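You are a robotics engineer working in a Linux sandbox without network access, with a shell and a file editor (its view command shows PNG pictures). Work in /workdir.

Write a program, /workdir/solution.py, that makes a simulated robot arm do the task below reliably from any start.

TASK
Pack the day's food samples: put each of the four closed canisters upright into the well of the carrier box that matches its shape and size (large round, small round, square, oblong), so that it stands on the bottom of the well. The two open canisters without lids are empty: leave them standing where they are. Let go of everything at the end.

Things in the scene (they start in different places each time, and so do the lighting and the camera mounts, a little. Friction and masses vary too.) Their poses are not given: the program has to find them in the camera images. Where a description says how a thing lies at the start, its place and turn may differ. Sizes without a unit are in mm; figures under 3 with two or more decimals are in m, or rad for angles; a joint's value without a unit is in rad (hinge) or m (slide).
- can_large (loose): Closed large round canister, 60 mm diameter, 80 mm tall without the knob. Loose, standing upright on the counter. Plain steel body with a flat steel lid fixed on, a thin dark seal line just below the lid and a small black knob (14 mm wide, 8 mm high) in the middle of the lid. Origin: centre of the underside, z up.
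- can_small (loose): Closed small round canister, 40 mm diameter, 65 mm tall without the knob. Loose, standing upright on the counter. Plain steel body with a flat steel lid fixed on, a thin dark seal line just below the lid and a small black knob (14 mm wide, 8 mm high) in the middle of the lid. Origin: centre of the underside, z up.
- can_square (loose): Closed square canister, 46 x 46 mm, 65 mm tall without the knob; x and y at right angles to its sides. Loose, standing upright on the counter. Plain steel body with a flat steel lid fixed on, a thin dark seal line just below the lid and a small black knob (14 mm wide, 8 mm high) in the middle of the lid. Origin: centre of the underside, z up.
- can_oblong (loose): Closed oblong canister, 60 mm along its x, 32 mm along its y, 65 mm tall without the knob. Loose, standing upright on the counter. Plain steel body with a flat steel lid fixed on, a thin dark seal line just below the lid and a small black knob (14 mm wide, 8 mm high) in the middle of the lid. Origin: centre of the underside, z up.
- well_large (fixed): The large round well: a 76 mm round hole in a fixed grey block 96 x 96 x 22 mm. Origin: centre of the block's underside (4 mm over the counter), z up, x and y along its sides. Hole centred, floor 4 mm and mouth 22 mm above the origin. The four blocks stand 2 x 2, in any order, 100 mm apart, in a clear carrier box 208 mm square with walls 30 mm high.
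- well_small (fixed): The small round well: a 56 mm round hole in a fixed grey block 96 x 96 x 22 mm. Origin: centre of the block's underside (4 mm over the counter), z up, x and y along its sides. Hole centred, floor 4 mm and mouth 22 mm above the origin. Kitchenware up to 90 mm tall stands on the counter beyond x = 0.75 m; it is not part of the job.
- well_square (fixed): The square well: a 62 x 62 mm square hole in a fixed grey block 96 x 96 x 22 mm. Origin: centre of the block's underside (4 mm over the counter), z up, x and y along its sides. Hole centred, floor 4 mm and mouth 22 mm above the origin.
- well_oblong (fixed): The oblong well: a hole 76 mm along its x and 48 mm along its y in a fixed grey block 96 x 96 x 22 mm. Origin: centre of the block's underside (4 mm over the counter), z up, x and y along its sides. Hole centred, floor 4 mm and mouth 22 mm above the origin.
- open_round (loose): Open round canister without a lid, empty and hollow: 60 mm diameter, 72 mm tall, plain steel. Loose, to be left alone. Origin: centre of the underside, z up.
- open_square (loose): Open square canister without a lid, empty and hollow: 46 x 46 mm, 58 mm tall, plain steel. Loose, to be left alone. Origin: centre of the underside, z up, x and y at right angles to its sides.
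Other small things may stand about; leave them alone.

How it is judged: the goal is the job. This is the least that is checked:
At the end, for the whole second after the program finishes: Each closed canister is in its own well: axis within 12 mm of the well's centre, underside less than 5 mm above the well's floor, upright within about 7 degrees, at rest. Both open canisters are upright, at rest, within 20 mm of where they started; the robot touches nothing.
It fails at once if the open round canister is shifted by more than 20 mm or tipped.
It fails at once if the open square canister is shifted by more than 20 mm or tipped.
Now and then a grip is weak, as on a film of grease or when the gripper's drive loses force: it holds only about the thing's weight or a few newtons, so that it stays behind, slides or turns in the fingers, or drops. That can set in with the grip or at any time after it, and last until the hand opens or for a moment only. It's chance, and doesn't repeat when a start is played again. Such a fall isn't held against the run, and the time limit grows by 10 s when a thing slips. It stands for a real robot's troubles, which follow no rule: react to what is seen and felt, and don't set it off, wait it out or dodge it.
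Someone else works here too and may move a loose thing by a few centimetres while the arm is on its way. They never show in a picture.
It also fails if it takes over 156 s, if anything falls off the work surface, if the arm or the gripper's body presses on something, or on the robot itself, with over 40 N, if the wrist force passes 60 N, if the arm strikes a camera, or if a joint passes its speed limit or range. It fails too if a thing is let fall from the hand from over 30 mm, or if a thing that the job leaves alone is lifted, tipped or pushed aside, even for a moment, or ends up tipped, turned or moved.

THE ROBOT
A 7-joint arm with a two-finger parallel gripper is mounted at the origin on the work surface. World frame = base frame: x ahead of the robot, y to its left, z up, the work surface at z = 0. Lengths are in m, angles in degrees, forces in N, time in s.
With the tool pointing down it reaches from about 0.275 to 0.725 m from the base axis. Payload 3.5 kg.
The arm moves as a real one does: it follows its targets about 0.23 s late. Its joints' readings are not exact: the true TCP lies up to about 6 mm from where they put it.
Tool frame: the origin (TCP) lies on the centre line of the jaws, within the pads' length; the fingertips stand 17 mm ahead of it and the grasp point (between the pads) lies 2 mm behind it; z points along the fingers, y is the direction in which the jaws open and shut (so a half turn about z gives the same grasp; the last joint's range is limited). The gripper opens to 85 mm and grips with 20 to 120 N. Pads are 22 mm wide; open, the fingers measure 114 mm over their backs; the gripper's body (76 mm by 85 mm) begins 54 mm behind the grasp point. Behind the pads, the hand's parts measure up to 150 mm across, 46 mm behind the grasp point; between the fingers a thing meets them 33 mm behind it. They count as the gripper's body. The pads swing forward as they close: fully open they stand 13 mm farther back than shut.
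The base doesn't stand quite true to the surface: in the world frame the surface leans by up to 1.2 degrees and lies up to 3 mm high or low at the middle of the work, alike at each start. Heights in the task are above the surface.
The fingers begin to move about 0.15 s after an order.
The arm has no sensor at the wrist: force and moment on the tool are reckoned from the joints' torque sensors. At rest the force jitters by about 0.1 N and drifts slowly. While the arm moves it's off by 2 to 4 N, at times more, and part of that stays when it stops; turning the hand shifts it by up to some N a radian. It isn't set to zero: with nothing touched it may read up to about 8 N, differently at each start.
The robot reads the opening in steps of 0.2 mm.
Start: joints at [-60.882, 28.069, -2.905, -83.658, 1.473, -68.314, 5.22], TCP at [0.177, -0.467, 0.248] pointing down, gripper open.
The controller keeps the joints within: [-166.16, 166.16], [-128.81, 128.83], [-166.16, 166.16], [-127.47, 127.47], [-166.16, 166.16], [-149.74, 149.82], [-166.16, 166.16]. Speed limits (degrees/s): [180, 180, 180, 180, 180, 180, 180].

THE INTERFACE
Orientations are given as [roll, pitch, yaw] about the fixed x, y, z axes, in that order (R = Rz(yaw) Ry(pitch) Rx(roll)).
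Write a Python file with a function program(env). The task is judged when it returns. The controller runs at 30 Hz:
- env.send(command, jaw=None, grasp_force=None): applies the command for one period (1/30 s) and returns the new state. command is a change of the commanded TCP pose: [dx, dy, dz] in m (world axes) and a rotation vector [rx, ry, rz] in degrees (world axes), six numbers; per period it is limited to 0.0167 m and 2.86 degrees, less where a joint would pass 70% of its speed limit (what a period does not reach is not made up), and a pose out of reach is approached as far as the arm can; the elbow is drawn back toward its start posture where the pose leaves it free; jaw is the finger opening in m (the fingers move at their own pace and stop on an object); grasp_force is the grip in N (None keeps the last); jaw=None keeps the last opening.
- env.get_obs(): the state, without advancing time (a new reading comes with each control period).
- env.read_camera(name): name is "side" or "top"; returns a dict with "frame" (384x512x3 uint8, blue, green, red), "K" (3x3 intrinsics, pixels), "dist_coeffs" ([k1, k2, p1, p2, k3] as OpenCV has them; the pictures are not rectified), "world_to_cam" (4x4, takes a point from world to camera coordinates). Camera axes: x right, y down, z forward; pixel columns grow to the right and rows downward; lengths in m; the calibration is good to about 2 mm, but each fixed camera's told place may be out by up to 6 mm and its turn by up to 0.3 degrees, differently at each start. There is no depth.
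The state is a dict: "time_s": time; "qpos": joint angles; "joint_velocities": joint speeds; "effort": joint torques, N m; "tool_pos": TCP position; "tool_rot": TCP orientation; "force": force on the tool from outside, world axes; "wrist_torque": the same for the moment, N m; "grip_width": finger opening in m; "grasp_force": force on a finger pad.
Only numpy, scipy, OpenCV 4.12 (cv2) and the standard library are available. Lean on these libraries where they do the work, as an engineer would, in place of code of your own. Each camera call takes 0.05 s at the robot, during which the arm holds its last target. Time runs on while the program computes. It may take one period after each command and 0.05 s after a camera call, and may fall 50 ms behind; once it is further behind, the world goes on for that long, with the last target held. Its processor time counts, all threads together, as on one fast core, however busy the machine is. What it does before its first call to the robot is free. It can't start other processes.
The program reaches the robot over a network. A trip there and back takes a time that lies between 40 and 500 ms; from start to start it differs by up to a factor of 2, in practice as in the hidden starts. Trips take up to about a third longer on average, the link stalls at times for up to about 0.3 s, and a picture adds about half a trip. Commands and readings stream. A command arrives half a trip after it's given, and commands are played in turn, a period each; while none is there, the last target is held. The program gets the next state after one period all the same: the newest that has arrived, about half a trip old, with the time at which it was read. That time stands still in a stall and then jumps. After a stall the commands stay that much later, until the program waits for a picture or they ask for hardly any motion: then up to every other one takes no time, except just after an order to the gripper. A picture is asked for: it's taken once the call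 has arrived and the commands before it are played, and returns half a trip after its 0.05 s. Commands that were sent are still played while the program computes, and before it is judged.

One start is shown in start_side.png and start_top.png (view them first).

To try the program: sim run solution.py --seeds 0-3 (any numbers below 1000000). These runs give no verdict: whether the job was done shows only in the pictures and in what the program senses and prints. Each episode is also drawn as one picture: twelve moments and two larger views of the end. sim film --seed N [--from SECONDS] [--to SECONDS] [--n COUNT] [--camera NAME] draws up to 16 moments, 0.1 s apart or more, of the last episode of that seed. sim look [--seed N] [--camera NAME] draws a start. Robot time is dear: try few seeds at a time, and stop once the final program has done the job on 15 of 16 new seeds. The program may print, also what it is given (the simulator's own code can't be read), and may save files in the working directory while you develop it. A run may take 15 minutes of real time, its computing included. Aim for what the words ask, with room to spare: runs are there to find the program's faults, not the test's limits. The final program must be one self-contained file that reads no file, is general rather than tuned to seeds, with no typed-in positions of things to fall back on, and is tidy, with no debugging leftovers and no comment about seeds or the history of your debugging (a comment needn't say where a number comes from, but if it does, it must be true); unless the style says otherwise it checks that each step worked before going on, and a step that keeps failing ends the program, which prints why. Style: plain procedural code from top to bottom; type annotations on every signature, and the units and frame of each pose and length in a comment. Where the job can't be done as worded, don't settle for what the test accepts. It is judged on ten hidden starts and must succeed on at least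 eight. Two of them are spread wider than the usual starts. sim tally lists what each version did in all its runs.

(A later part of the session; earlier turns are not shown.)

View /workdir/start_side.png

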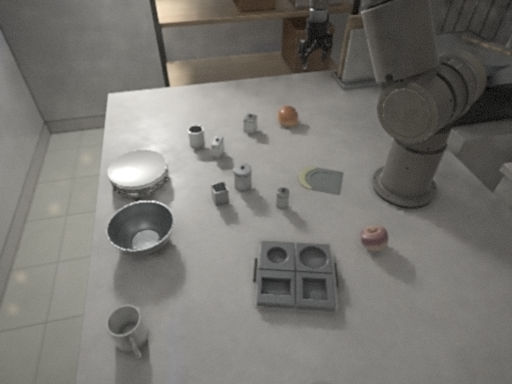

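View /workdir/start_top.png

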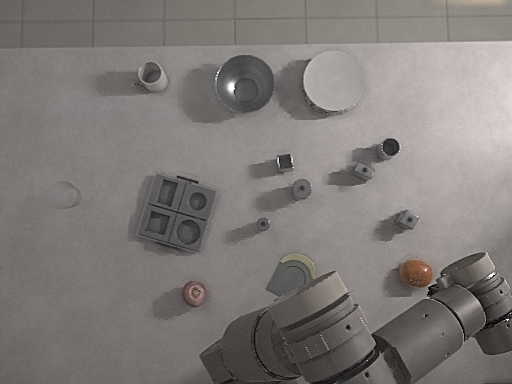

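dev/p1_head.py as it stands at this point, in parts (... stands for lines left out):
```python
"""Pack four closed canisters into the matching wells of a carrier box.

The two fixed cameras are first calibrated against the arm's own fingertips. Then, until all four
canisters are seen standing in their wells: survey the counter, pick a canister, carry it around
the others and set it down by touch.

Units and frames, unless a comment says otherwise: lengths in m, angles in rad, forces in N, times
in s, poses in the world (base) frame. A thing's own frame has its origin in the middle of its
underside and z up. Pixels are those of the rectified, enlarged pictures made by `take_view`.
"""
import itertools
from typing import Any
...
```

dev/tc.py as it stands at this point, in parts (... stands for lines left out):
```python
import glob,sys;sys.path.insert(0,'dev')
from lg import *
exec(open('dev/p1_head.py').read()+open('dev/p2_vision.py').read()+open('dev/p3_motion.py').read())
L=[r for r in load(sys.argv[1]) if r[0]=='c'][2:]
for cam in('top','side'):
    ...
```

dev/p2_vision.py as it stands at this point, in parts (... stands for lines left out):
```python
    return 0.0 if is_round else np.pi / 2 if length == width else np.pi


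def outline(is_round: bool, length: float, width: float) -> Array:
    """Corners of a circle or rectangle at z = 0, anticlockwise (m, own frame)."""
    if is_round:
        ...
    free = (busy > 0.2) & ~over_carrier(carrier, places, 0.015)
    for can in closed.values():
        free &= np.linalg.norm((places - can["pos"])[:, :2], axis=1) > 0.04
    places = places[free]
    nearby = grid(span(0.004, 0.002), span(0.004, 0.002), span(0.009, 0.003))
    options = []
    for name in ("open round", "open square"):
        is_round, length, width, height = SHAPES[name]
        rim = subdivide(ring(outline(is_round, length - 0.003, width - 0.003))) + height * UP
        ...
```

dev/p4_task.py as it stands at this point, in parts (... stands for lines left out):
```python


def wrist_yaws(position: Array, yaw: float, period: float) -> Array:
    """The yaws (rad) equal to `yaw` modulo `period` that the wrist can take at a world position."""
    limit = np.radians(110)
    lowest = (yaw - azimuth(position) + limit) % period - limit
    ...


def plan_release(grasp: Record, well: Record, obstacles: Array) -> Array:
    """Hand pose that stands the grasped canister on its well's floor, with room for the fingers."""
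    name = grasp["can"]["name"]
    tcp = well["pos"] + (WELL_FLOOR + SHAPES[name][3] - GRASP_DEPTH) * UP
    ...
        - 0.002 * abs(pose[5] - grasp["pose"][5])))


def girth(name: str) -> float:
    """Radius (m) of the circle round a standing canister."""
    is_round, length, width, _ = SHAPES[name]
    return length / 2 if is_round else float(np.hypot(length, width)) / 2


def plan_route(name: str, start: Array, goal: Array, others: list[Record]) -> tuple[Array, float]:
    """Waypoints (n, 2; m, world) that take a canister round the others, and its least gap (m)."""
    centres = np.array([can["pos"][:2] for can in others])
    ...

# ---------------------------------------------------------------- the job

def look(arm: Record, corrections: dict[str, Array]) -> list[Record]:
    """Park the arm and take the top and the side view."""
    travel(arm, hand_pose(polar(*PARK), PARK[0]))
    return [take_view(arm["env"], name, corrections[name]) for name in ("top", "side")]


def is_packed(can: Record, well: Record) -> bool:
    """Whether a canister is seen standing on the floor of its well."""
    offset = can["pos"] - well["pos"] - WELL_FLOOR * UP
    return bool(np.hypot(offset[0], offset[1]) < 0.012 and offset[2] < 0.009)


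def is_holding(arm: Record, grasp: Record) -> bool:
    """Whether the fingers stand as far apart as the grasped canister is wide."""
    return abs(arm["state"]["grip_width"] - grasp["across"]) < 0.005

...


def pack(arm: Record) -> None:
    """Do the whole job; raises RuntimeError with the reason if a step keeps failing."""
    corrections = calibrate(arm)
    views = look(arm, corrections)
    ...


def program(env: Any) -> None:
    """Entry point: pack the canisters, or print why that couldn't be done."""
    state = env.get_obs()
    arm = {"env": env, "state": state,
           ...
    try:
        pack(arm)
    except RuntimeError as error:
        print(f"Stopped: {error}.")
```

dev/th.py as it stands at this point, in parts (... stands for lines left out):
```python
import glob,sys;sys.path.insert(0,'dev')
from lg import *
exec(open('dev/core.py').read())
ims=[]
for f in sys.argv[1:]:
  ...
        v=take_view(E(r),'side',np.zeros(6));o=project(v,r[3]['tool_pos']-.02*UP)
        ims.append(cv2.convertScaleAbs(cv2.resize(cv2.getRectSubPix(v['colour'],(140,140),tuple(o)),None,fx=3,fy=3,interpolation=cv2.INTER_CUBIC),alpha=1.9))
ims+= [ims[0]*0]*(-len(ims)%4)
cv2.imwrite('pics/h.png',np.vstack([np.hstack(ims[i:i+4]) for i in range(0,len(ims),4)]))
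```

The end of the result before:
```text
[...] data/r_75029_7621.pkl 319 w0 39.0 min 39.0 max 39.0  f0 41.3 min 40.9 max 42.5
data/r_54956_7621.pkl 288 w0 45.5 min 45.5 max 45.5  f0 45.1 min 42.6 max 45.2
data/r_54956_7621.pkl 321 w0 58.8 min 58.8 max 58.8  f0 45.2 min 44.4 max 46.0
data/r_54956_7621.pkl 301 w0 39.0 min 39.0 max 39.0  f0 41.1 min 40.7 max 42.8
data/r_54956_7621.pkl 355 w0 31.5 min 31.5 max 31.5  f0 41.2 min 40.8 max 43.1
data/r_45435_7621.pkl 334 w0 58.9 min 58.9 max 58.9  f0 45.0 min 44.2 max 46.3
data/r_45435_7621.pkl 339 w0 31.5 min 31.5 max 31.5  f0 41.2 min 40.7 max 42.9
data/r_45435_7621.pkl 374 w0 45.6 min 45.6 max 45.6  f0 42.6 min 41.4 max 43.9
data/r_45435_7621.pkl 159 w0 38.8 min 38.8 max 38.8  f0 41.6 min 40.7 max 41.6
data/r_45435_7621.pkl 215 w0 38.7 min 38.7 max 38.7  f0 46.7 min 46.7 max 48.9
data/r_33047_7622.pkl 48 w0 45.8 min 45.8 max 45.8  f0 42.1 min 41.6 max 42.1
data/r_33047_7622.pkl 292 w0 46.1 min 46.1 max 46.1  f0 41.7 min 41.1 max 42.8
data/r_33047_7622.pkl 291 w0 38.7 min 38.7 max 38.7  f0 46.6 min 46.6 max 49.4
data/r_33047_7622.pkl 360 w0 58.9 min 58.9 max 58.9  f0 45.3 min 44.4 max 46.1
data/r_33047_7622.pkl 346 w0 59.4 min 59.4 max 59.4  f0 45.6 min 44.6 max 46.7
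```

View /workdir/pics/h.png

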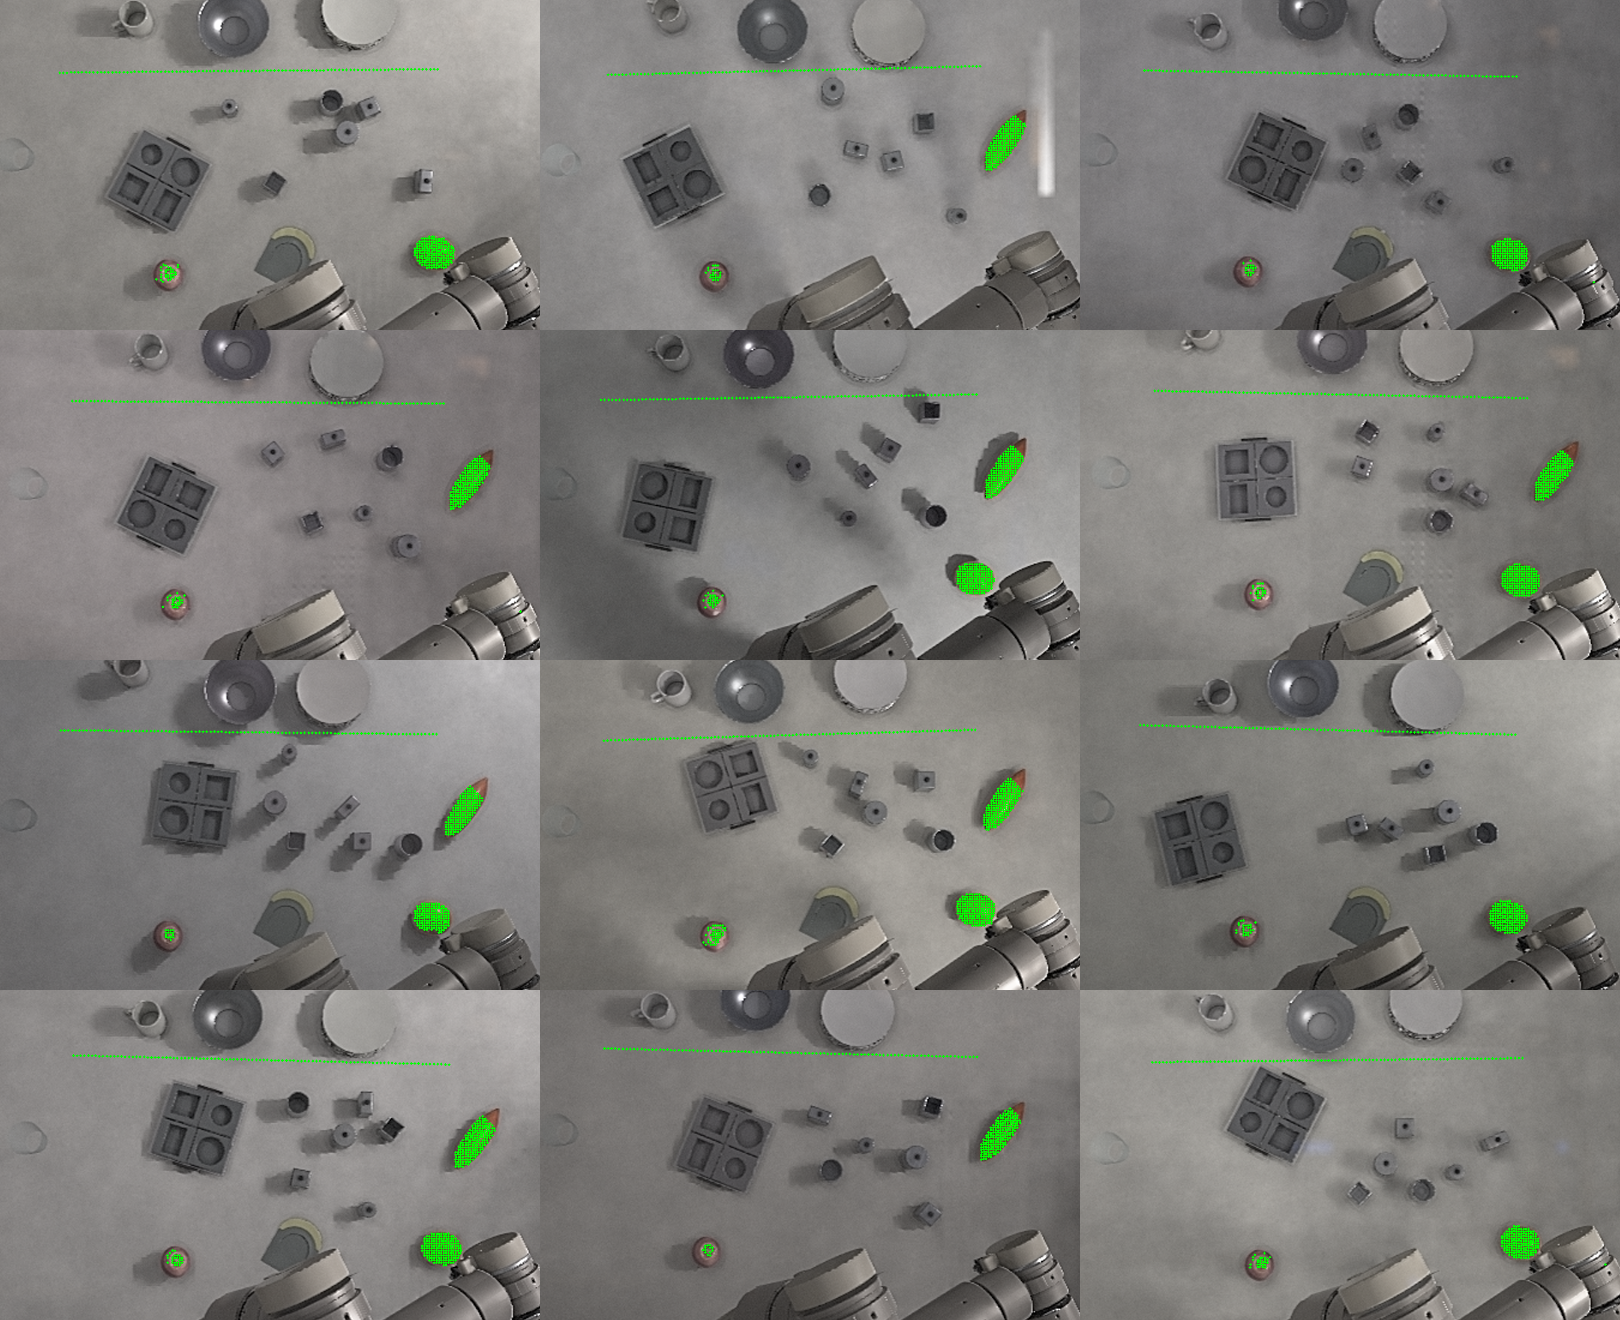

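```bash
cd /workdir; cat > dev/p1_head.py <<'E'
"""Pack four closed canisters into the matching wells of a carrier box.

The two fixed cameras are first calibrated against the arm's own fingertips. Then, until all four
canisters are seen standing in their wells: survey the counter, pick a canister, carry it round the
others and set it down by touch. One that slips is found again, and stood up if it has toppled.

Units and frames, unless a comment says otherwise: lengths in m, angles in rad, forces in N, times
in s, poses in the world (base) frame. A thing's own frame has its origin in the middle of its
underside and z up. Pixels are those of the rectified, enlarged pictures made by `take_view`.
"""
import itertools
from typing import Any

import cv2
import numpy as np
from scipy.ndimage import gaussian_filter1d
from scipy.optimize import least_squares, linear_sum_assignment
from scipy.sparse import coo_matrix
from scipy.sparse.csgraph import dijkstra
from scipy.spatial import KDTree
from scipy.spatial.distance import cdist
from scipy.spatial.transform import Rotation

Array = np.ndarray
Record = dict[str, Any]

# Canisters: is it round, and its extent along its own x, y, z (m, without the knob).
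SHAPES = {
    "large": (True, 0.060, 0.060, 0.080),
    "small": (True, 0.040, 0.040, 0.065),
    "square": (False, 0.046, 0.046, 0.065),
    "oblong": (False, 0.060, 0.032, 0.065),
    "open round": (True, 0.060, 0.060, 0.072),
    "open square": (False, 0.046, 0.046, 0.058),
}
CLOSED = ("large", "small", "square", "oblong")
OPEN = ("open round", "open square")
KNOB_HEIGHT = 0.008  # m

# Carrier (m; heights above the counter).
WELL_PLAY = 0.016  # a well is this much wider than its canister
WELL_PITCH = 0.100
WELL_FLOOR = 0.008
WELL_MOUTH = 0.026
CARRIER_SIDE = 0.208
CARRIER_WALL = 0.030

# Vision.
SEARCH_RADII = (0.26, 0.85)  # m from the base axis: the part of the counter that is searched
SEARCH_X = (0.20, 0.76)  # m, world; the kitchenware stands beyond
ZOOM = 2  # pictures are enlarged by this factor for sub-pixel sampling
GOOD_MATCH = 0.35  # least score at which a closed canister or the carrier counts as seen
GOOD_OPEN_MATCH = 0.25  # the same for an open canister, which has no knob to add to its score

# Gripper (m, tool frame).
MAX_OPENING = 0.085
FINGER_THICKNESS = 0.0145
TIP_AHEAD = 0.017  # shut fingertips ahead of the TCP
# Boxes round the tool axis that extend backward: half x, half y, z of the front face.
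TIP_BOXES = ((0.010, 0.005, TIP_AHEAD), (0.0064, 0.0128, 0.0115))  # outline of the shut fingertips
HAND_BOXES = ((0.020, 0.075, -0.035), (0.043, 0.043, -0.054), (0.075, 0.075, -0.20))  # links to wrist
WRIST_BEHIND = 0.35  # roughly, from the TCP back to the wrist's axes
GRASP_DEPTH = 0.015  # TCP below the lid
GRIP_FORCE = 40.0  # N
MAX_LEAN = np.radians(40)  # of the hand when it grasps

# Motion.
PERIOD = 1 / 30  # s
TRAVEL_Z = 0.16  # m, world: TCP height at which the empty hand clears everything
HOVER_HEIGHT = 0.125  # m: TCP above the counter for the last look before a grasp
CARRY_HEIGHT = 0.045  # m: carried underside above bare counter; a short fall if the grip fails
CARRY_MARGIN = 0.035  # m: carried underside above things; enough even after a slide in the fingers
TOUCH_SPEED = 0.007  # m/s
TOUCH_FORCE = 4.0  # N
PARK = (np.radians(70), 0.46, 0.19)  # azimuth (rad), radius and z (m, world): out of the pictures
MAX_ATTEMPTS = 5  # per canister

UP = np.array([0.0, 0.0, 1.0])
E
python3 - <<'E'
s=open('dev/p2_vision.py').read()
s=s.replace('''def grid(''','''def lean_of(rot: Rotation) -> Array:
    """Level rotation vector (rad, world) that tips the vertical onto the z axis of `rot`."""
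    axis = rot.apply(UP)
    return np.cross(UP, axis) / np.sinc(np.arccos(np.clip(axis[2], -0.999, 1)) / np.pi)


def azimuth(vector: Array) -> float:
    """Direction (rad) of a vector seen from above; for a world position, from the base axis."""
    return float(np.arctan2(vector[1], vector[0]))


def polar(angle: float, radius: float, z: float) -> Array:
    """The vector with the given azimuth (rad), level length and height."""
    return np.array([radius * np.cos(angle), radius * np.sin(angle), z])


def grid(''',1)
s=s.replace('''def outline(''','''def girth(name: str) -> float:
    """Radius (m) of the circle round a standing canister."""
    is_round, length, width, _ = SHAPES[name]
    return length / 2 if is_round else float(np.hypot(length, width)) / 2


def outline(''',1)
s=s.replace('for name in ("open round", "open square"):','for name in OPEN:')
s=s.replace('''    places = places[free]
''','''    places = places[free]
    if not len(places):
        return {}
''')
s+='''

def best_tumbled(views: list[Record], name: str, rots: list[Rotation], middles: Array) -> Record:
    """As `best_pose`, but for places (m, 3) of the canister's middle rather than its underside."""
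    half = SHAPES[name][3] / 2 * UP
    return max((best_pose(views, name, [rot], middles - rot.apply(half)) for rot in rots),
               key=lambda can: can["score"])


def middle_of(can: Record) -> Array:
    """World position (m) of the middle of a canister."""
    return can["pos"] + can["rot"].apply(SHAPES[can["name"]][3] / 2 * UP)


def refine_tumbled(views: list[Record], can: Record) -> Record:
    """The pose of a canister, searched in all six degrees of freedom around the given one."""
    nudges = np.vstack([np.zeros(3), np.eye(3), -np.eye(3)])
    offsets = grid(*[[-1, 0, 1]] * 3)
    for angle, shift in [(0.12, 0.002)] * 3 + [(0.06, 0.001)] * 3 + [(0.03, 0.0007)] * 2:
        rots = [can["rot"] * Rotation.from_rotvec(angle * nudge) for nudge in nudges]
        can = best_tumbled(views, can["name"], rots, middle_of(can) + shift * offsets)
    return can


def find_tumbled(views: list[Record], scene: Record, name: str, others: list[Record]) -> Record:
    """Pose of a canister that may lean or lie, where edges have appeared since the first survey."""
    top = views[0]
    is_round, length, width, height = SHAPES[name]
    fresh = np.minimum(np.linalg.norm(top["edges"], axis=2),
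                       np.linalg.norm(top["edges"] - scene["first top"]["edges"], axis=2))
    for other in others:
        hull = cv2.convexHull(project(top, surface_points(other)).astype(np.int32))
        cv2.fillConvexPoly(fresh, hull, 0)
        cv2.polylines(fresh, [hull], True, 0, 7)
    places = search_grid(0.005)
    places[:, 2] = counter_z(scene, places)
    amount = sample(cv2.blur(fresh ** 2, (45, 45)), project(top, places[:, None] + 0.04 * UP))[:, 0]
    sites = [places[i] for i in best_peaks(places, amount, 2, 0.04) if amount[i] > 0.5 * amount.max()]

    corners = outline(is_round, length, width) - height / 2 * UP  # of the underside, from the middle
    nearby = grid(span(0.024, 0.004), span(0.024, 0.004), [0.0])
    fits = []
    for site, tilt, roll in itertools.product(
            sites, np.radians([20, 40, 65, 90]), upright_turns(name, np.pi / 2)):
        tipped = Rotation.from_euler("y", tilt) * roll
        rests = [WELL_FLOOR, 0.017, WELL_MOUTH] if over_carrier(scene["carrier"], site, 0.03) else []
        for rest in [0.0, *rests]:
            middles = site + nearby + (rest - tipped.apply(corners)[:, 2].min()) * UP
            rots = [turn(heading) * tipped for heading in np.radians(np.arange(0, 360, 12))]
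            fits.append(best_tumbled(views, name, rots, middles))
    fits.sort(key=lambda can: -can["score"])
    return max((refine_tumbled(views, can) for can in fits[:8]), key=lambda can: can["score"])


def surface_points(can: Record) -> Array:
    """World points (n, 3) round the sides of a canister, and on its knob."""
    is_round, length, width, height = SHAPES[can["name"]]
    rim = subdivide(ring(outline(is_round, length, width)))[:, 0]
    points = [rim + z * UP for z in np.linspace(0, height, 5)]
    if can["name"] in CLOSED:
        points.append(outline(False, 0.012, 0.012) + (height + KNOB_HEIGHT) * UP)
    return can["pos"] + can["rot"].apply(np.vstack(points))


def find_clutter(top: Record) -> Array:
    """World points (n, 3) that stand for things outside the job: coloured ones and the kitchenware."""
    colour = cv2.blur(top["colour"], (7, 7))[::4, ::4] + 20.0
    tint = colour / colour.mean(axis=2, keepdims=True)
    coloured = np.ptp(tint - np.median(tint, axis=(0, 1)), axis=2) > 0.16
    points = unproject(top, 4 * np.argwhere(coloured)[:, ::-1], 0.04)
    points = points[(points[:, 0] > 0.15) & (np.hypot(points[:, 0], points[:, 1]) > 0.22)]
    kitchenware = grid([SEARCH_X[1]], span(0.5, 0.01), [0.05, 0.09])
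    return np.vstack([points, points + 0.035 * UP, kitchenware])


def counter_z(scene: Record, points: Array) -> Array:
    """Height (m, world) of the counter under world points (..., 2 or 3)."""
    return scene["carrier"]["pos"][2] + (points[..., :2] - scene["carrier"]["pos"][:2]) @ scene["slope"]


def has_moved(side: Record, can: Record, others: list[Record], must_show: bool) -> bool:
    """Whether the side view shows a canister elsewhere or, if it `must_show`, not where it was."""
    places = can["pos"] + grid(span(0.06, 0.003), span(0.06, 0.003), [0.0])
    distance = np.linalg.norm(places - can["pos"], axis=1)
    elsewhere = (distance > 0.009) & (cdist(places, [other["pos"] for other in others]).min(axis=1) > 0.035)
    scores = can_match([side], can["name"], can["rot"], places)
    here = scores[distance < 0.005].max()
    print("  moved?", can["name"], round(here, 2), round(scores[elsewhere].max(), 2))  # DEV
    return bool(scores[elsewhere].max() > max(here + 0.04, 0.33) or (must_show and here < 0.28))
'''
open('dev/p2_vision.py','w').write(s)

s=open('dev/p3_motion.py').read()
a=s.index('def azimuth');b=s.index('def sync_target');s=s[:a]+s[b:]
s=s.replace('''    if start[2] < HOVER_HEIGHT:
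        move(arm, [np.r_[start[:2], HOVER_HEIGHT + 0.02, start[3:]]], 0.2)''','''    if start[2] < 0.11:
        move(arm, [np.r_[start[:2], 0.14, start[3:]]], 0.2)''')
s=s.replace('''def lower_to_touch(arm: Record, lowest: float) -> bool:
    """Creep down until something is felt, or to TCP height `lowest` (m); True if it was felt."""''','''def lower_to_touch(arm: Record, lowest: float) -> float:
    """Creep down until something is felt, or to z = `lowest`; returns the TCP's z then (m, world)."""''')
s=s.replace('''            return True
    return False
''','''            return state["tool_pos"][2]
    return lowest
''')
s=s.replace('''def move(arm''','''def shifted(pose: Array, shift: Array) -> Array:
    """A hand pose moved by `shift` (m, world)."""
    return np.r_[pose[:3] + shift, pose[3:]]


def at_height(pose: Array, z: float) -> Array:
    """A hand pose with its TCP raised or lowered to `z` (m, world)."""
    return np.r_[pose[:2], z, pose[3:]]


def move(arm''')
a=s.index('def shifted');b=s.index('def move(arm');blk=s[a:b];s=s[:a]+s[b:];s=s.replace('def tool_rotation',blk+'def tool_rotation')
s=s.replace('np.r_[start[:2], 0.14, start[3:]]','at_height(start, 0.14)').replace('np.r_[pose[:2], state["tool_pos"][2] + 0.001, pose[3:]]','at_height(pose, state["tool_pos"][2] + 0.001)')
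s=s.replace('''        pose = arm["pose"].copy()
        # The arm is stiff: keeping the target close to the reading bounds the force in a stall.
        pose[2] = max(pose[2] - TOUCH_SPEED * PERIOD, arm["state"]["tool_pos"][2] - 0.003, lowest)
        state = step(arm, pose)
''','''        # The arm is stiff: keeping the target close to the reading bounds the force in a stall.
        z = max(arm["pose"][2] - TOUCH_SPEED * PERIOD, arm["state"]["tool_pos"][2] - 0.003, lowest)
        state = step(arm, at_height(arm["pose"], z))
''').replace('at_height(pose, state[','at_height(arm["pose"], state[').replace('> lowest + 0.001 and','> lowest + 0.0015 and')
open('dev/p3_motion.py','w').write(s)
E
cat > dev/p4_task.py <<'E'


# ---------------------------------------------------------------- planning

def hand_clearance(pose: Array, opening: float, obstacles: Array) -> float:
    """Least distance (m) from the hand to world points (n, 3); negative if one is inside it."""
    boxes = np.array([(0.012, opening / 2 + FINGER_THICKNESS, TIP_AHEAD), *HAND_BOXES])
    local = tool_rotation(pose).apply(obstacles - pose[:3], inverse=True)
    beyond = np.c_[np.abs(local[:, :2]), local[:, 2]] - boxes[:, None]
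    return float((np.linalg.norm(beyond.clip(0), axis=2) + beyond.max(axis=2).clip(None, 0)).min())


def overreach(pose: Array) -> float:
    """How far (m) a leaning hand pose puts the wrist outside the ring that the arm covers well."""
    wrist = pose[:3] - tool_rotation(pose).apply(WRIST_BEHIND * UP)
    radius = np.hypot(wrist[0], wrist[1])
    return float(max(0.0, 0.30 - radius, radius - max(0.68, np.hypot(pose[0], pose[1]))))


def wrist_yaws(position: Array, yaw: float, period: float) -> Array:
    """The yaws (rad) equal to `yaw` modulo `period` that the wrist can take at a world position."""
    limit = np.radians(105)
    lowest = (yaw - azimuth(position) + limit) % period - limit
    return azimuth(position) + np.arange(lowest, limit, period)


def end_grasps(can: Record) -> list[Record]:
    """Grasps along the axis of a standing or leaning canister.

    Each has the hand pose, the canister's width between the pads once gripped (`across`) and before
    (`extent`), the hand's turn about the canister's axis (`quarter`), and a cost.
    """
    is_round, length, width, height = SHAPES[can["name"]]
    lean = lean_of(can["rot"])
    heading = azimuth((Rotation.from_rotvec(-lean) * can["rot"]).apply([1.0, 0.0, 0.0]))
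    tcp = can["pos"] + can["rot"].apply((height - GRASP_DEPTH) * UP)
    sides = [(0.0, width)] if is_round else [(0.0, width), (np.pi / 2, length)]
    # Pads that are askew to a flat side turn the canister square to them as they close.
    skews = [0.0] if is_round else np.radians([0, -10, 10, -20, 20])
    return [{"pose": hand_pose(tcp, yaw, lean), "across": across, "quarter": quarter,
             "extent": across * np.cos(skew) + (length + width - across) * abs(np.sin(skew)),
             "cost": 0.015 * abs(skew) + 0.05 * (across - width)}
            for (quarter, across), skew in itertools.product(sides, skews)
            for yaw in wrist_yaws(tcp, heading + quarter + skew, np.radians(10) if is_round else np.pi)]


def side_grasps(can: Record, ground: float) -> list[Record]:
    """Grasps of a toppled canister, the hand leaning toward its lid; `ground` is the counter's z (m).

    As `end_grasps`, with the turn (rad) that is left in the hand once the canister stands (`rest`).
    """
    _, length, width, height = SHAPES[can["name"]]
    lean = lean_of(can["rot"])
    tilt = np.linalg.norm(lean)
    hinge = lean / tilt
    in_can = np.abs(can["rot"].apply(hinge, inverse=True))
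    across, deep = (length, width) if in_can[0] > in_can[1] else (width, length)
    upper_side = np.cross(can["rot"].apply(UP), hinge)
    tcp = can["pos"] + can["rot"].apply((height - 0.019) * UP) + max(0.0, deep / 2 - 0.023) * upper_side
    tcp[2] = max(tcp[2], ground + 0.025)
    return [{"pose": hand_pose(tcp, yaw, angle * hinge), "across": across, "extent": across,
             "rest": angle - tilt, "cost": 0.01 * (MAX_LEAN - angle)}
            for angle in MAX_LEAN - np.radians([0, 8, 16])
            for yaw in wrist_yaws(tcp, azimuth(hinge) + np.pi / 2, np.pi)]


def plan_grasp(scene: Record, can: Record, obstacles: Array) -> Record:
    """The grasp, with its opening (m), that has the most room among world points (n, 3)."""
    toppled = np.linalg.norm(lean_of(can["rot"])) > MAX_LEAN
    grasps = side_grasps(can, counter_z(scene, can["pos"])) if toppled else end_grasps(can)
    obstacles = np.vstack([obstacles, scene["carrier points"]])
    distance = np.linalg.norm(obstacles - can["pos"], axis=1)
    obstacles = obstacles[distance <= max(0.3 if toppled else 0.16, distance.min())]
    options = []
    for grasp, play in itertools.product(grasps, (0.012, 0.009, 0.006)):
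        pose, opening = grasp["pose"], grasp["extent"] + 2 * play
        if opening <= MAX_OPENING:
            room = hand_clearance(pose, opening, obstacles)
            merit = (min(room, play) + 0.15 * min(room, 0.025) - grasp["cost"] - 0.2 * overreach(pose)
                     - 0.0005 * abs(pose[5] - azimuth(pose)))
            options.append({**grasp, "can": can, "opening": opening, "room": room, "merit": merit})
    return max(options, key=lambda option: option["merit"])


def plan_release(grasp: Record, well: Record, obstacles: Array) -> Array:
    """Hand pose that stands the grasped canister on its well's floor, with room for the fingers."""
    name = grasp["can"]["name"]
    tcp = well["pos"] + (WELL_FLOOR + SHAPES[name][3] - GRASP_DEPTH) * UP
    yaws = wrist_yaws(tcp, well["yaw"] + grasp["quarter"], symmetry(name) or np.radians(15))
    return max((hand_pose(tcp, yaw) for yaw in yaws), key=lambda pose: (
        min(hand_clearance(pose, grasp["across"] + 0.02, obstacles), 0.012)
        - 0.002 * abs(pose[5] - grasp["pose"][5])))


def plan_standing(scene: Record, grasp: Record, obstacles: Array) -> Array:
    """Hand pose that stands a canister, held in a side grasp, on a free part of the counter."""
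    can, start = grasp["can"], grasp["pose"]
    rise = (start[:3] - can["pos"]) @ can["rot"].apply(UP)  # m: TCP above the underside
    hinge = azimuth(lean_of(can["rot"]))
    obstacles = np.vstack([obstacles, scene["carrier points"]])
    options = []
    for angle, radius in grid(span(0.8, 0.08), np.arange(0.42, 0.61, 0.045)):
        spot = polar(angle, radius, 0.0)
        spot[2] = counter_z(scene, spot) + rise
        gap = cdist([spot[:2]], obstacles[:, :2]).min() - 0.07
        for yaw in angle + np.radians([-90, -65, 65, 90]):  # the hand leans across the arm's reach
            pose = hand_pose(spot, yaw, polar(hinge + yaw - start[5], grasp["rest"], 0.0))
            room = min(gap, hand_clearance(pose, MAX_OPENING, obstacles)) if gap > 0 else gap
            options.append((min(room, 0.03) - 0.2 * overreach(pose) - 0.003 * abs(yaw - start[5])
                            - 0.01 * np.linalg.norm(spot - start[:3]), room, pose))
    _, room, pose = max(options, key=lambda option: option[0])
    if room < 0.005:
        raise RuntimeError(f"there is no free place to stand the {can['name']} canister up")
    return pose


def plan_route(start: Array, goal: Array, cells: Array, tolls: Array) -> Array:
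    """Smooth way (n, 2; m, world) from start to goal over grid cells (m, 2) with a toll per metre."""
    tree = KDTree(cells)
    pairs = tree.query_pairs(0.023, output_type="ndarray")
    costs = np.linalg.norm(cells[pairs[:, 0]] - cells[pairs[:, 1]], axis=1) * tolls[pairs].mean(axis=1)
    first, last = tree.query([start, goal])[1]
    _, previous = dijkstra(coo_matrix((costs, pairs.T), shape=(len(cells),) * 2), directed=False,
                           indices=last, return_predecessors=True)
    route = [first]
    while route[-1] != last:
        route.append(previous[route[-1]])
    way = np.vstack([start, cells[route[1:-1]], goal])
    return np.vstack([start, gaussian_filter1d(way, 1.0, axis=0, mode="nearest")[1:-1], goal])


def plan_carry(scene: Record, grasp: Record, release: Array, obstacles: Array) -> list[Array]:
    """Hand poses from above the grasp to above `release`: low and round things, else over them."""
    name, start, carrier = grasp["can"]["name"], grasp["pose"], scene["carrier"]
    # The fingers reach beyond the canister, but only tall things reach the fingers.
    tall = obstacles[:, 2] - counter_z(scene, obstacles) > CARRY_HEIGHT + 0.029
    finger_radius = max(girth(name), grasp["across"] / 2 + FINGER_THICKNESS)
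    radii = np.where(tall, finger_radius, girth(name))

    cells = grid(np.arange(*SEARCH_X, 0.01), span(0.7, 0.01), [0.0])
    gaps = np.min([KDTree(obstacles[radii == radius, :2]).query(cells[:, :2])[0] - radius
                   for radius in set(radii)], axis=0)
    reach = np.linalg.norm(cells, axis=1)
    tolls = (1 + over_carrier(carrier, cells, 0.02) + 30 * np.clip(1 - gaps / 0.032, 0, 1.5) ** 2
             + 50 * ((reach < 0.32) | (reach > 0.71)))
    route = plan_route(start[:2], release[:2], cells[:, :2], tolls)

    close = cdist(route, obstacles[:, :2]) < radii + 0.014
    on_carrier = over_carrier(carrier, np.c_[route, np.zeros(len(route))], girth(name) + 0.014)
    needed = np.max([counter_z(scene, route) + CARRY_HEIGHT,
                     on_carrier * (carrier["pos"][2] + CARRIER_WALL + CARRY_MARGIN),
                     (close * (obstacles[:, 2] + CARRY_MARGIN)).max(axis=1)], axis=0)
    covered = np.r_[0, np.cumsum(np.linalg.norm(np.diff(route, axis=0), axis=1))]
    ramps = needed - (np.abs(covered[:, None] - covered) - 0.02).clip(0)
    heights = ramps.max(axis=1) + SHAPES[name][3] - GRASP_DEPTH
    heights[0] = max(heights[0], start[2] + CARRY_HEIGHT)
    yaws = np.interp(covered, [0, covered[-1]], [start[5], release[5]])
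    print("  route", round(covered[-1], 2), (ramps.max(axis=1)[::2] * 1000).round().astype(int).tolist())  # DEV
    return [hand_pose(np.r_[point, z], yaw) for point, z, yaw in zip(route, heights, yaws)]


# ---------------------------------------------------------------- handling a canister
# Each step returns what went wrong, or "" if it worked.

def is_holding(arm: Record, grasp: Record) -> bool:
    """Whether the fingers stand as far apart as the grasped canister is wide."""
    return abs(arm["state"]["grip_width"] - grasp["across"]) < 0.005


def pick(arm: Record, scene: Record, grasp: Record, others: list[Record]) -> str:
    """Go over a canister, check that it and its neighbours are still in place, and grip it."""
    can, pose = grasp["can"], grasp["pose"]
    hover = max(counter_z(scene, pose) + HOVER_HEIGHT, pose[2] + 0.05)
    travel(arm, at_height(pose, hover), jaw=grasp["opening"])
    side = take_view(arm["env"], "side", scene["corrections"]["side"])
    for thing in [can, *others]:
        # An alarm that the survey after it didn't bear out came from the hand being in the way.
        false_alarm = any(np.linalg.norm(thing["pos"] - pos) < 0.006 for pos in scene["alarms"])
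        if np.linalg.norm(thing["pos"] - can["pos"]) < 0.15 and not false_alarm:
            if has_moved(side, thing, [c for c in [can, *others] if c is not thing], thing is can):
                scene["alarms"].append(thing["pos"])
                return f"the {thing['name']} canister seems to have been moved"
    scene["alarms"].clear()
    move(arm, [pose], 0.09)
    settle(arm)
    grasp["gripped"] = set_jaw(arm, 0.0)
    print("  grip", round(grasp["gripped"], 4), round(arm["state"]["grasp_force"], 1))  # DEV
    if is_holding(arm, grasp) and arm["state"]["grasp_force"] < GRIP_FORCE / 3:
        set_jaw(arm, grasp["opening"])
        grasp["gripped"] = set_jaw(arm, 0.0)
    if is_holding(arm, grasp) and arm["state"]["grasp_force"] >= GRIP_FORCE / 3:
        return ""
    trouble = f"the fingers closed to {grasp['gripped'] * 1000:.0f} mm with {arm['state']['grasp_force']:.0f} N"
    set_jaw(arm, grasp["opening"])
    return trouble


def carry(arm: Record, scene: Record, grasp: Record, poses: list[Array], speed: float) -> str:
    """Take the gripped canister through hand poses at `speed` (m/s), and stop if the grip is lost."""
    for pose in trajectory(arm["pose"], poses, speed):
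        step(arm, pose)
        if not is_holding(arm, grasp):
            wait_steady(arm, "grip_width", 0.004, 0.6)
            if arm["state"]["grip_width"] > 0.005:  # still caught by an edge or the knob
                lower_to_touch(arm, counter_z(scene, pose) + 0.04)
                set_jaw(arm, grasp["opening"])
            return "it slipped in the fingers"
    return ""


def seat(arm: Record, scene: Record, grasp: Record, release: Array) -> str:
    """Lower the canister into its well by touch, trying to the sides if it lands on the rim."""
    depth = WELL_MOUTH - WELL_FLOOR
    start = release[2] + depth + 0.010
    for shift in 0.0055 * np.array([[0, 0, 0], [1, 0, 0], [-1, 0, 0], [0, 1, 0], [0, -1, 0]]):
        pose = at_height(shifted(release, turn(release[5]).apply(shift)), start)
        trouble = carry(arm, scene, grasp, [at_height(arm["pose"], max(arm["pose"][2], start)), pose], 0.08)
        if trouble:
            return trouble
        settle(arm)
        felt = lower_to_touch(arm, release[2] - 0.009)
        print("  touch", round((felt - release[2]) * 1000, 1), round(arm["state"]["grip_width"] - grasp["gripped"], 4))  # DEV
        # One that has slid down meets the floor early; the pads then pinch a little closer.
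        has_slid = arm["state"]["grip_width"] < grasp["gripped"] - 0.0003
        if felt < release[2] + depth / 2 or has_slid:
            break
        start = felt + 0.005
    set_jaw(arm, grasp["across"] + 0.02)
    return "" if felt < release[2] + depth / 2 else "it touched down early"


def put_in_well(arm: Record, scene: Record, grasp: Record, obstacles: Array) -> str:
    """Lift a canister held in an end grasp, carry it to its well and let go of it there."""
    release = plan_release(grasp, scene["carrier"]["wells"][grasp["can"]["name"]], obstacles)
    poses = plan_carry(scene, grasp, release, obstacles)
    return (carry(arm, scene, grasp, [at_height(grasp["pose"], poses[0][2]), poses[0]], 0.12)
            or carry(arm, scene, grasp, poses, 0.2)
            or seat(arm, scene, grasp, release))


def stand_up(arm: Record, scene: Record, grasp: Record, obstacles: Array) -> str:
    """Lift a canister held in a side grasp, turn it upright and stand it on the counter."""
    release = plan_standing(scene, grasp, obstacles)
    print("  stand", release.round(3))  # DEV
    high = TRAVEL_Z + 0.03
    trouble = (carry(arm, scene, grasp, [at_height(grasp["pose"], high)], 0.15)
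               or carry(arm, scene, grasp, [at_height(release, high)], 0.2))
    if not trouble:
        settle(arm)
        trouble = carry(arm, scene, grasp, [shifted(release, 0.014 * UP)], 0.12)
    if not trouble:
        settle(arm)
        felt = lower_to_touch(arm, release[2] - 0.012)
        print("  touch", round((felt - release[2]) * 1000, 1))  # DEV
        set_jaw(arm, MAX_OPENING)
    return trouble


# ---------------------------------------------------------------- the job

def look(arm: Record, corrections: dict[str, Array]) -> list[Record]:
    """Park the arm and take the top and the side view."""
    travel(arm, hand_pose(polar(*PARK), PARK[0]))
    return [take_view(arm["env"], name, corrections[name]) for name in ("top", "side")]


def map_scene(views: list[Record], corrections: dict[str, Array]) -> Record:
    """What stays put: the carrier, the counter's slope, the clutter, the cameras' corrections."""
    carrier = find_carrier(views)
    if carrier["score"] < GOOD_MATCH:
        raise RuntimeError("the carrier isn't seen")
    offsets = np.array([can["pos"] - carrier["pos"] for can in find_closed(views).values()
                        if can["score"] > GOOD_MATCH]).reshape(-1, 3)
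    slope = np.linalg.solve(offsets[:, :2].T @ offsets[:, :2] + 0.04 * np.eye(2),  # ridge regression
                            offsets[:, :2].T @ offsets[:, 2])
    side = np.linspace(-CARRIER_SIDE / 2, CARRIER_SIDE / 2, 22)
    print("  carrier", carrier["pos"].round(4), round(carrier["score"], 2), slope.round(4))  # DEV
    return {
        "carrier": carrier, "slope": slope, "corrections": corrections, "first top": views[0],
        "carrier points": carrier["pos"] + turn(carrier["yaw"]).apply(grid(side, side, [WELL_MOUTH])),
        "clutter": find_clutter(views[0]),
        "alarms": [],  # world positions (m) of canisters that seemed to have moved
    }


def survey(views: list[Record], scene: Record, suspects: set[str]) -> dict[str, Record]:
    """Poses of the canisters that are seen; `suspects` are the closed ones that may not stand."""
    found = find_closed(views)
    cans = {name: can for name, can in found.items() if can["score"] > GOOD_MATCH}
    for name in CLOSED:
        if name in suspects or name not in cans:
            others = [can for can in cans.values() if can["name"] != name]
            tumbled = find_tumbled(views, scene, name, others)
            to_beat = cans[name]["score"] + 0.02 if name in cans else GOOD_MATCH
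            print("  tumbled", name, (tumbled["pos"] * 1000).round(), np.degrees(lean_of(tumbled["rot"])).round(), round(tumbled["score"], 2), "vs", round(found[name]["score"], 2))  # DEV
            if tumbled["score"] > to_beat and (name not in cans or is_tilted(tumbled)):
                cans[name] = tumbled
    empty = find_open(views, scene["carrier"], cans)
    return cans | {name: can for name, can in empty.items() if can["score"] > GOOD_OPEN_MATCH}


def is_tilted(can: Record) -> bool:
    """Whether a canister leans by more than the error of seeing it."""
    return bool(np.linalg.norm(lean_of(can["rot"])) > np.radians(11))


def is_packed(can: Record, well: Record) -> bool:
    """Whether a canister is seen standing on the floor of its well."""
    offset = can["pos"] - well["pos"] - WELL_FLOOR * UP
    return bool(np.hypot(offset[0], offset[1]) < 0.014 and offset[2] < 0.008 and not is_tilted(can))


def pack_one(arm: Record, scene: Record, cans: dict[str, Record], loose: list[str]) -> tuple[str, str]:
    """Handle the loose canister that is easiest to get at; returns its name and what went wrong."""
    others = {name: [can for can in cans.values() if can["name"] != name] for name in loose}
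    obstacles = {name: np.vstack([scene["clutter"], *map(surface_points, others[name])]) for name in loose}
    # One that has fallen on the carrier is in the way of the others, so it comes first.
    strays = [name for name in loose if over_carrier(scene["carrier"], middle_of(cans[name]), 0.0)]
    grasp = max((plan_grasp(scene, cans[name], obstacles[name]) for name in strays or loose),
                key=lambda g: g["merit"] - 0.01 * np.linalg.norm(g["pose"][:3] - scene["carrier"]["pos"]))
    name = grasp["can"]["name"]
    print("  plan", name, round(grasp["opening"], 3), round(grasp["room"], 3), np.degrees(grasp["pose"][3:]).round())  # DEV
    if grasp["room"] < 0.0:
        raise RuntimeError(f"there is no room for the fingers round the {name} canister")
    finish = stand_up if "rest" in grasp else put_in_well
    trouble = pick(arm, scene, grasp, others[name]) or finish(arm, scene, grasp, obstacles[name])
    print(f"{name} canister: {trouble or ('stood up' if finish is stand_up else 'set down in its well')}")
    return name, trouble


def pack(arm: Record) -> None:
    """Do the whole job; raises RuntimeError with the reason if a step keeps failing."""
    corrections = calibrate(arm)
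    views = look(arm, corrections)
    scene = map_scene(views, corrections)
    attempts = dict.fromkeys(CLOSED, 0)
    suspects = set()
    while True:
        cans = survey(views, scene, suspects)
        for _ in range(2):
            if len(cans) < len(SHAPES):
                cans = survey(look(arm, corrections), scene, suspects)
        print("  t", round(arm["env"].get_obs()["time_s"], 1), " ".join("%s %s %.2f" % (n, (c["pos"] * 1000).round().astype(int).tolist(), c["score"]) for n, c in cans.items()))  # DEV
        if len(cans) < len(SHAPES):
            raise RuntimeError(f"these canisters aren't seen: {', '.join(sorted(set(SHAPES) - set(cans)))}")
        loose = [name for name in CLOSED if not is_packed(cans[name], scene["carrier"]["wells"][name])]
        if not loose:
            print("  in wells", {n: ((cans[n]["pos"] - scene["carrier"]["wells"][n]["pos"] - WELL_FLOOR * UP) * 1000).round(1).tolist() for n in CLOSED})  # DEV
            return
        for name in loose:
            if attempts[name] >= MAX_ATTEMPTS:
                raise RuntimeError(f"the {name} canister isn't in its well after {MAX_ATTEMPTS} attempts")
        name, trouble = pack_one(arm, scene, cans, loose)
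        attempts[name] += 1
        suspects = {other for other in loose if is_tilted(cans[other])} | ({name} if trouble else set())
        views = look(arm, corrections)


def program(env: Any) -> None:
    """Entry point: pack the canisters, or print why that couldn't be done."""
    state = env.get_obs()
    arm = {"env": env, "state": state,
           "pose": hand_pose(state["tool_pos"], np.radians(state["tool_rot"][2]))}
    sync_target(arm)
    try:
        pack(arm)
        print("All four canisters are seen standing in their wells.")
    except RuntimeError as error:
        print(f"Stopped: {error}.")
E
sh dev/build.sh; cat > dev/replay.py <<'E'
"""offline: rebuild calibration + surveys from a log"""
import glob,sys,time;sys.path.insert(0,'dev')
from lg import *
exec(open('dev/core.py').read())
def rebuild(f):
    C=[r for r in load(f) if r[0]=='c']
    empty={r[1]:take_view(E(r),r[1],np.zeros(6)) for r in C[:2]};seen={'top':[],'side':[]};i=2
    while abs(azimuth(C[i][3]['tool_pos'])-PARK[0])>.02:
        r=C[i];R=Rotation.from_euler('xyz',r[3]['tool_rot'],degrees=True)
        seen[r[1]].append((r[3]['tool_pos'],find_fingertips(take_view(E(r),r[1],np.zeros(6)),empty[r[1]],r[3]['tool_pos'],R)[0]));i+=1
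    cor={n:min([fit_correction(empty[n],*map(np.array,zip(*t))) for t in itertools.combinations(seen[n],3)],key=lambda x:x[1])[0] for n in seen}
    V=[[take_view(E(r),r[1],cor[r[1]]) for r in C[j:j+2]] for j in range(i,len(C)-1) if C[j][1]=='top']
    return cor,V
def overlay(v,cans):
    im=cv2.convertScaleAbs(v['colour'],alpha=1.5)
    for n,c in cans.items():
        M=c['rot'].as_matrix()
        for a in project(v,visible_edges(n,(v['eye']-c['pos'])@M)@M.T+c['pos']).mean(1): cv2.circle(im,tuple(int(x*16) for x in a),7,(0,0,255),-1,cv2.LINE_AA,4)
    return im
if __name__=='__main__':
  ims=[]
  for f in sys.argv[1:]:
    cor,V=rebuild(f);scene=map_scene(V[0],cor);t=time.process_time();cans=survey(V[0],scene,set());print('survey',time.process_time()-t,{n:round(c['score'],2) for n,c in cans.items()})
    im=overlay(V[0][0],cans)
    for a in project(V[0][0],scene['clutter']):cv2.circle(im,tuple(map(int,a)),1,(0,255,0),-1)
    for n in CLOSED:
        t=time.process_time();ob=np.vstack([scene['clutter']]+[surface_points(c) for m,c in cans.items() if m!=n]);g=plan_grasp(scene,cans[n],ob);t1=time.process_time()
        rel=plan_release(g,scene['carrier']['wells'][n],ob);P=plan_carry(scene,g,rel,ob);print(n,round(g['room'],3),g['opening'],round(t1-t,2),round(time.process_time()-t1,2))
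        p=np.array(P)[:,:3];p[:,2]=.06;cv2.polylines(im,[project(V[0][0],p).astype(np.int32)],False,(255,0,0),1)
    ims.append(im[130:680,100:1000])
    for v in V[1:2]:
        t=time.process_time();cans=survey(v,scene,set(CLOSED[:3:2]));print(time.process_time()-t)
  cv2.imwrite('pics/h.png',np.vstack([np.hstack(ims[i:i+2]) for i in range(0,len(ims),2)]))
E
OMP_NUM_THREADS=1 python3 dev/replay.py data/r_*
```

View /workdir/pics/h.png

```text
  carrier [0.482  0.2385 0.001 ] 0.61 [-0.0053  0.0133]
survey 1.54867709 {'large': np.float64(0.67), 'small': np.float64(0.65), 'square': np.float64(0.64), 'oblong': np.float64(0.62), 'open round': np.float64(0.45), 'open square': np.float64(0.43)}
  route 0.8 [38, 39, 39, 40, 40, 41, 42, 42, 43, 43, 44, 44, 45, 46, 66, 66, 66, 66, 66, 66, 66]
large 0.055 0.08399999999999999 0.02 0.05
  route 0.53 [39, 40, 40, 41, 41, 41, 42, 43, 43, 44, 66, 66, 66, 66]
small 0.033 0.064 0.02 0.05
  route 0.26 [42, 42, 45, 66, 66, 66, 66]
square 0.063 0.07 0.01 0.05
  route 0.56 [39, 40, 40, 40, 41, 41, 42, 42, 43, 64, 66, 66, 66, 66, 66, 66]
oblong 0.02 0.056 0.01 0.05
  tumbled large [177. 510.  14.] [17. -0.  0.] 0.21 vs 0.67
  tumbled square [646. -59.  -6.] [-12.   6.   0.] 0.59 vs 0.67
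4.322467015999999
  carrier [0.4855 0.3185 0.005 ] 0.62 [-0.0109  0.0193]
survey 1.736583693 {'large': np.float64(0.74), 'small': np.float64(0.71), 'square': np.float64(0.59), 'oblong': np.float64(0.6), 'open round': np.float64(0.6), 'open square': np.float64(0.53)}
  route 0.45 [39, 40, 41, 42, 43, 44, 45, 45, 46, 61, 70, 70, 70]
large 0.025 0.08399999999999999 0.03 0.07
  route 0.82 [37, 38, 39, 40, 41, 42, 42, 43, 44, 45, 45, 45, 46, 46, 46, 46, 46, 46, 47, 62, 70, 70, 70, 70]
small 0.112 0.064 0.03 0.07
  route 0.72 [38, 40, 40, 41, 41, 42, 43, 43, 44, 45, 45, 46, 47, 48, 48, 50, 70, 70, 70, 70]
square 0.037 0.07 0.02 0.06
  route 0.56 [40, 41, 42, 43, 43, 44, 45, 46, 50, 70, 70, 70, 70, 70, 70]
oblong 0.052 0.056 0.02 0.05
  tumbled large [447. 247.  10.] [-2. 11.  0.] 0.68 vs 0.71
  tumbled square [157. 484.  23.] [27. 40. -0.] 0.2 vs 0.59
8.176234864000001
  carrier [0.5235 0.2225 0.    ] 0.67 [0.0014 0.0109]
survey 1.9137733650000044 {'large': np.float64(0.73), 'small': np.float64(0.59), 'square': np.float64(0.67), 'oblong': np.float64(0.45), 'open round': np.float64(0.47), 'open square': np.float64(0.41)}
  route 0.45 [40, 40, 41, 41, 42, 42, 42, 43, 65, 65, 65, 65]
large 0.025 0.08399999999999999 0.04 0.07
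  route 0.5 [40, 40, 40, 41, 41, 41, 41, 42, 42, 42, 43, 43, 65, 65, 65]
small 0.051 0.064 0.03 0.07
  route 0.41 [42, 42, 43, 48, 65, 65, 65, 65, 65, 65, 65]
square 0.051 0.07 0.02 0.06
  route 0.8 [39, 39, 38, 39, 39, 39, 40, 40, 40, 41, 41, 42, 42, 45, 65, 65, 65, 65, 65, 65, 65, 65]
oblong 0.018 0.056 0.02 0.06
  tumbled large [179. 491.   9.] [ 6. -5.  0.] 0.2 vs 0.71
  tumbled square [545. 267.  10.] [-6. 18.  0.] 0.6 vs 0.73
7.6873406010000025
  carrier [ 0.5135  0.1365 -0.002 ] 0.62 [0.0006 0.0069]
survey 1.215771243000006 {'large': np.float64(0.61), 'small': np.float64(0.55), 'square': np.float64(0.43), 'oblong': np.float64(0.47), 'open round': np.float64(0.43), 'open square': np.float64(0.33)}
  route 0.28 [42, 46, 63, 63, 63, 63, 63, 63]
large 0.033 0.08399999999999999 0.02 0.04
  route 0.71 [39, 39, 39, 39, 39, 39, 40, 40, 40, 40, 40, 41, 41, 41, 42, 42, 47, 63, 63, 63]
small 0.161 0.064 0.02 0.05
  route 0.53 [40, 40, 41, 41, 41, 41, 42, 42, 63, 63, 63, 63, 63, 63, 63]
square 0.029 0.07 0.02 0.06
  route 0.31 [112, 108, 79, 52, 63, 63, 63, 63, 63, 63, 63]
oblong 0.015 0.08399999999999999 0.02 0.06
  tumbled large [490. 191.   6.] [-7. -5.  0.] 0.81 vs 0.82
  tumbled square [157. 479.  18.] [22. 44. -0.] 0.21 vs 0.43
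8.315577615000002
```

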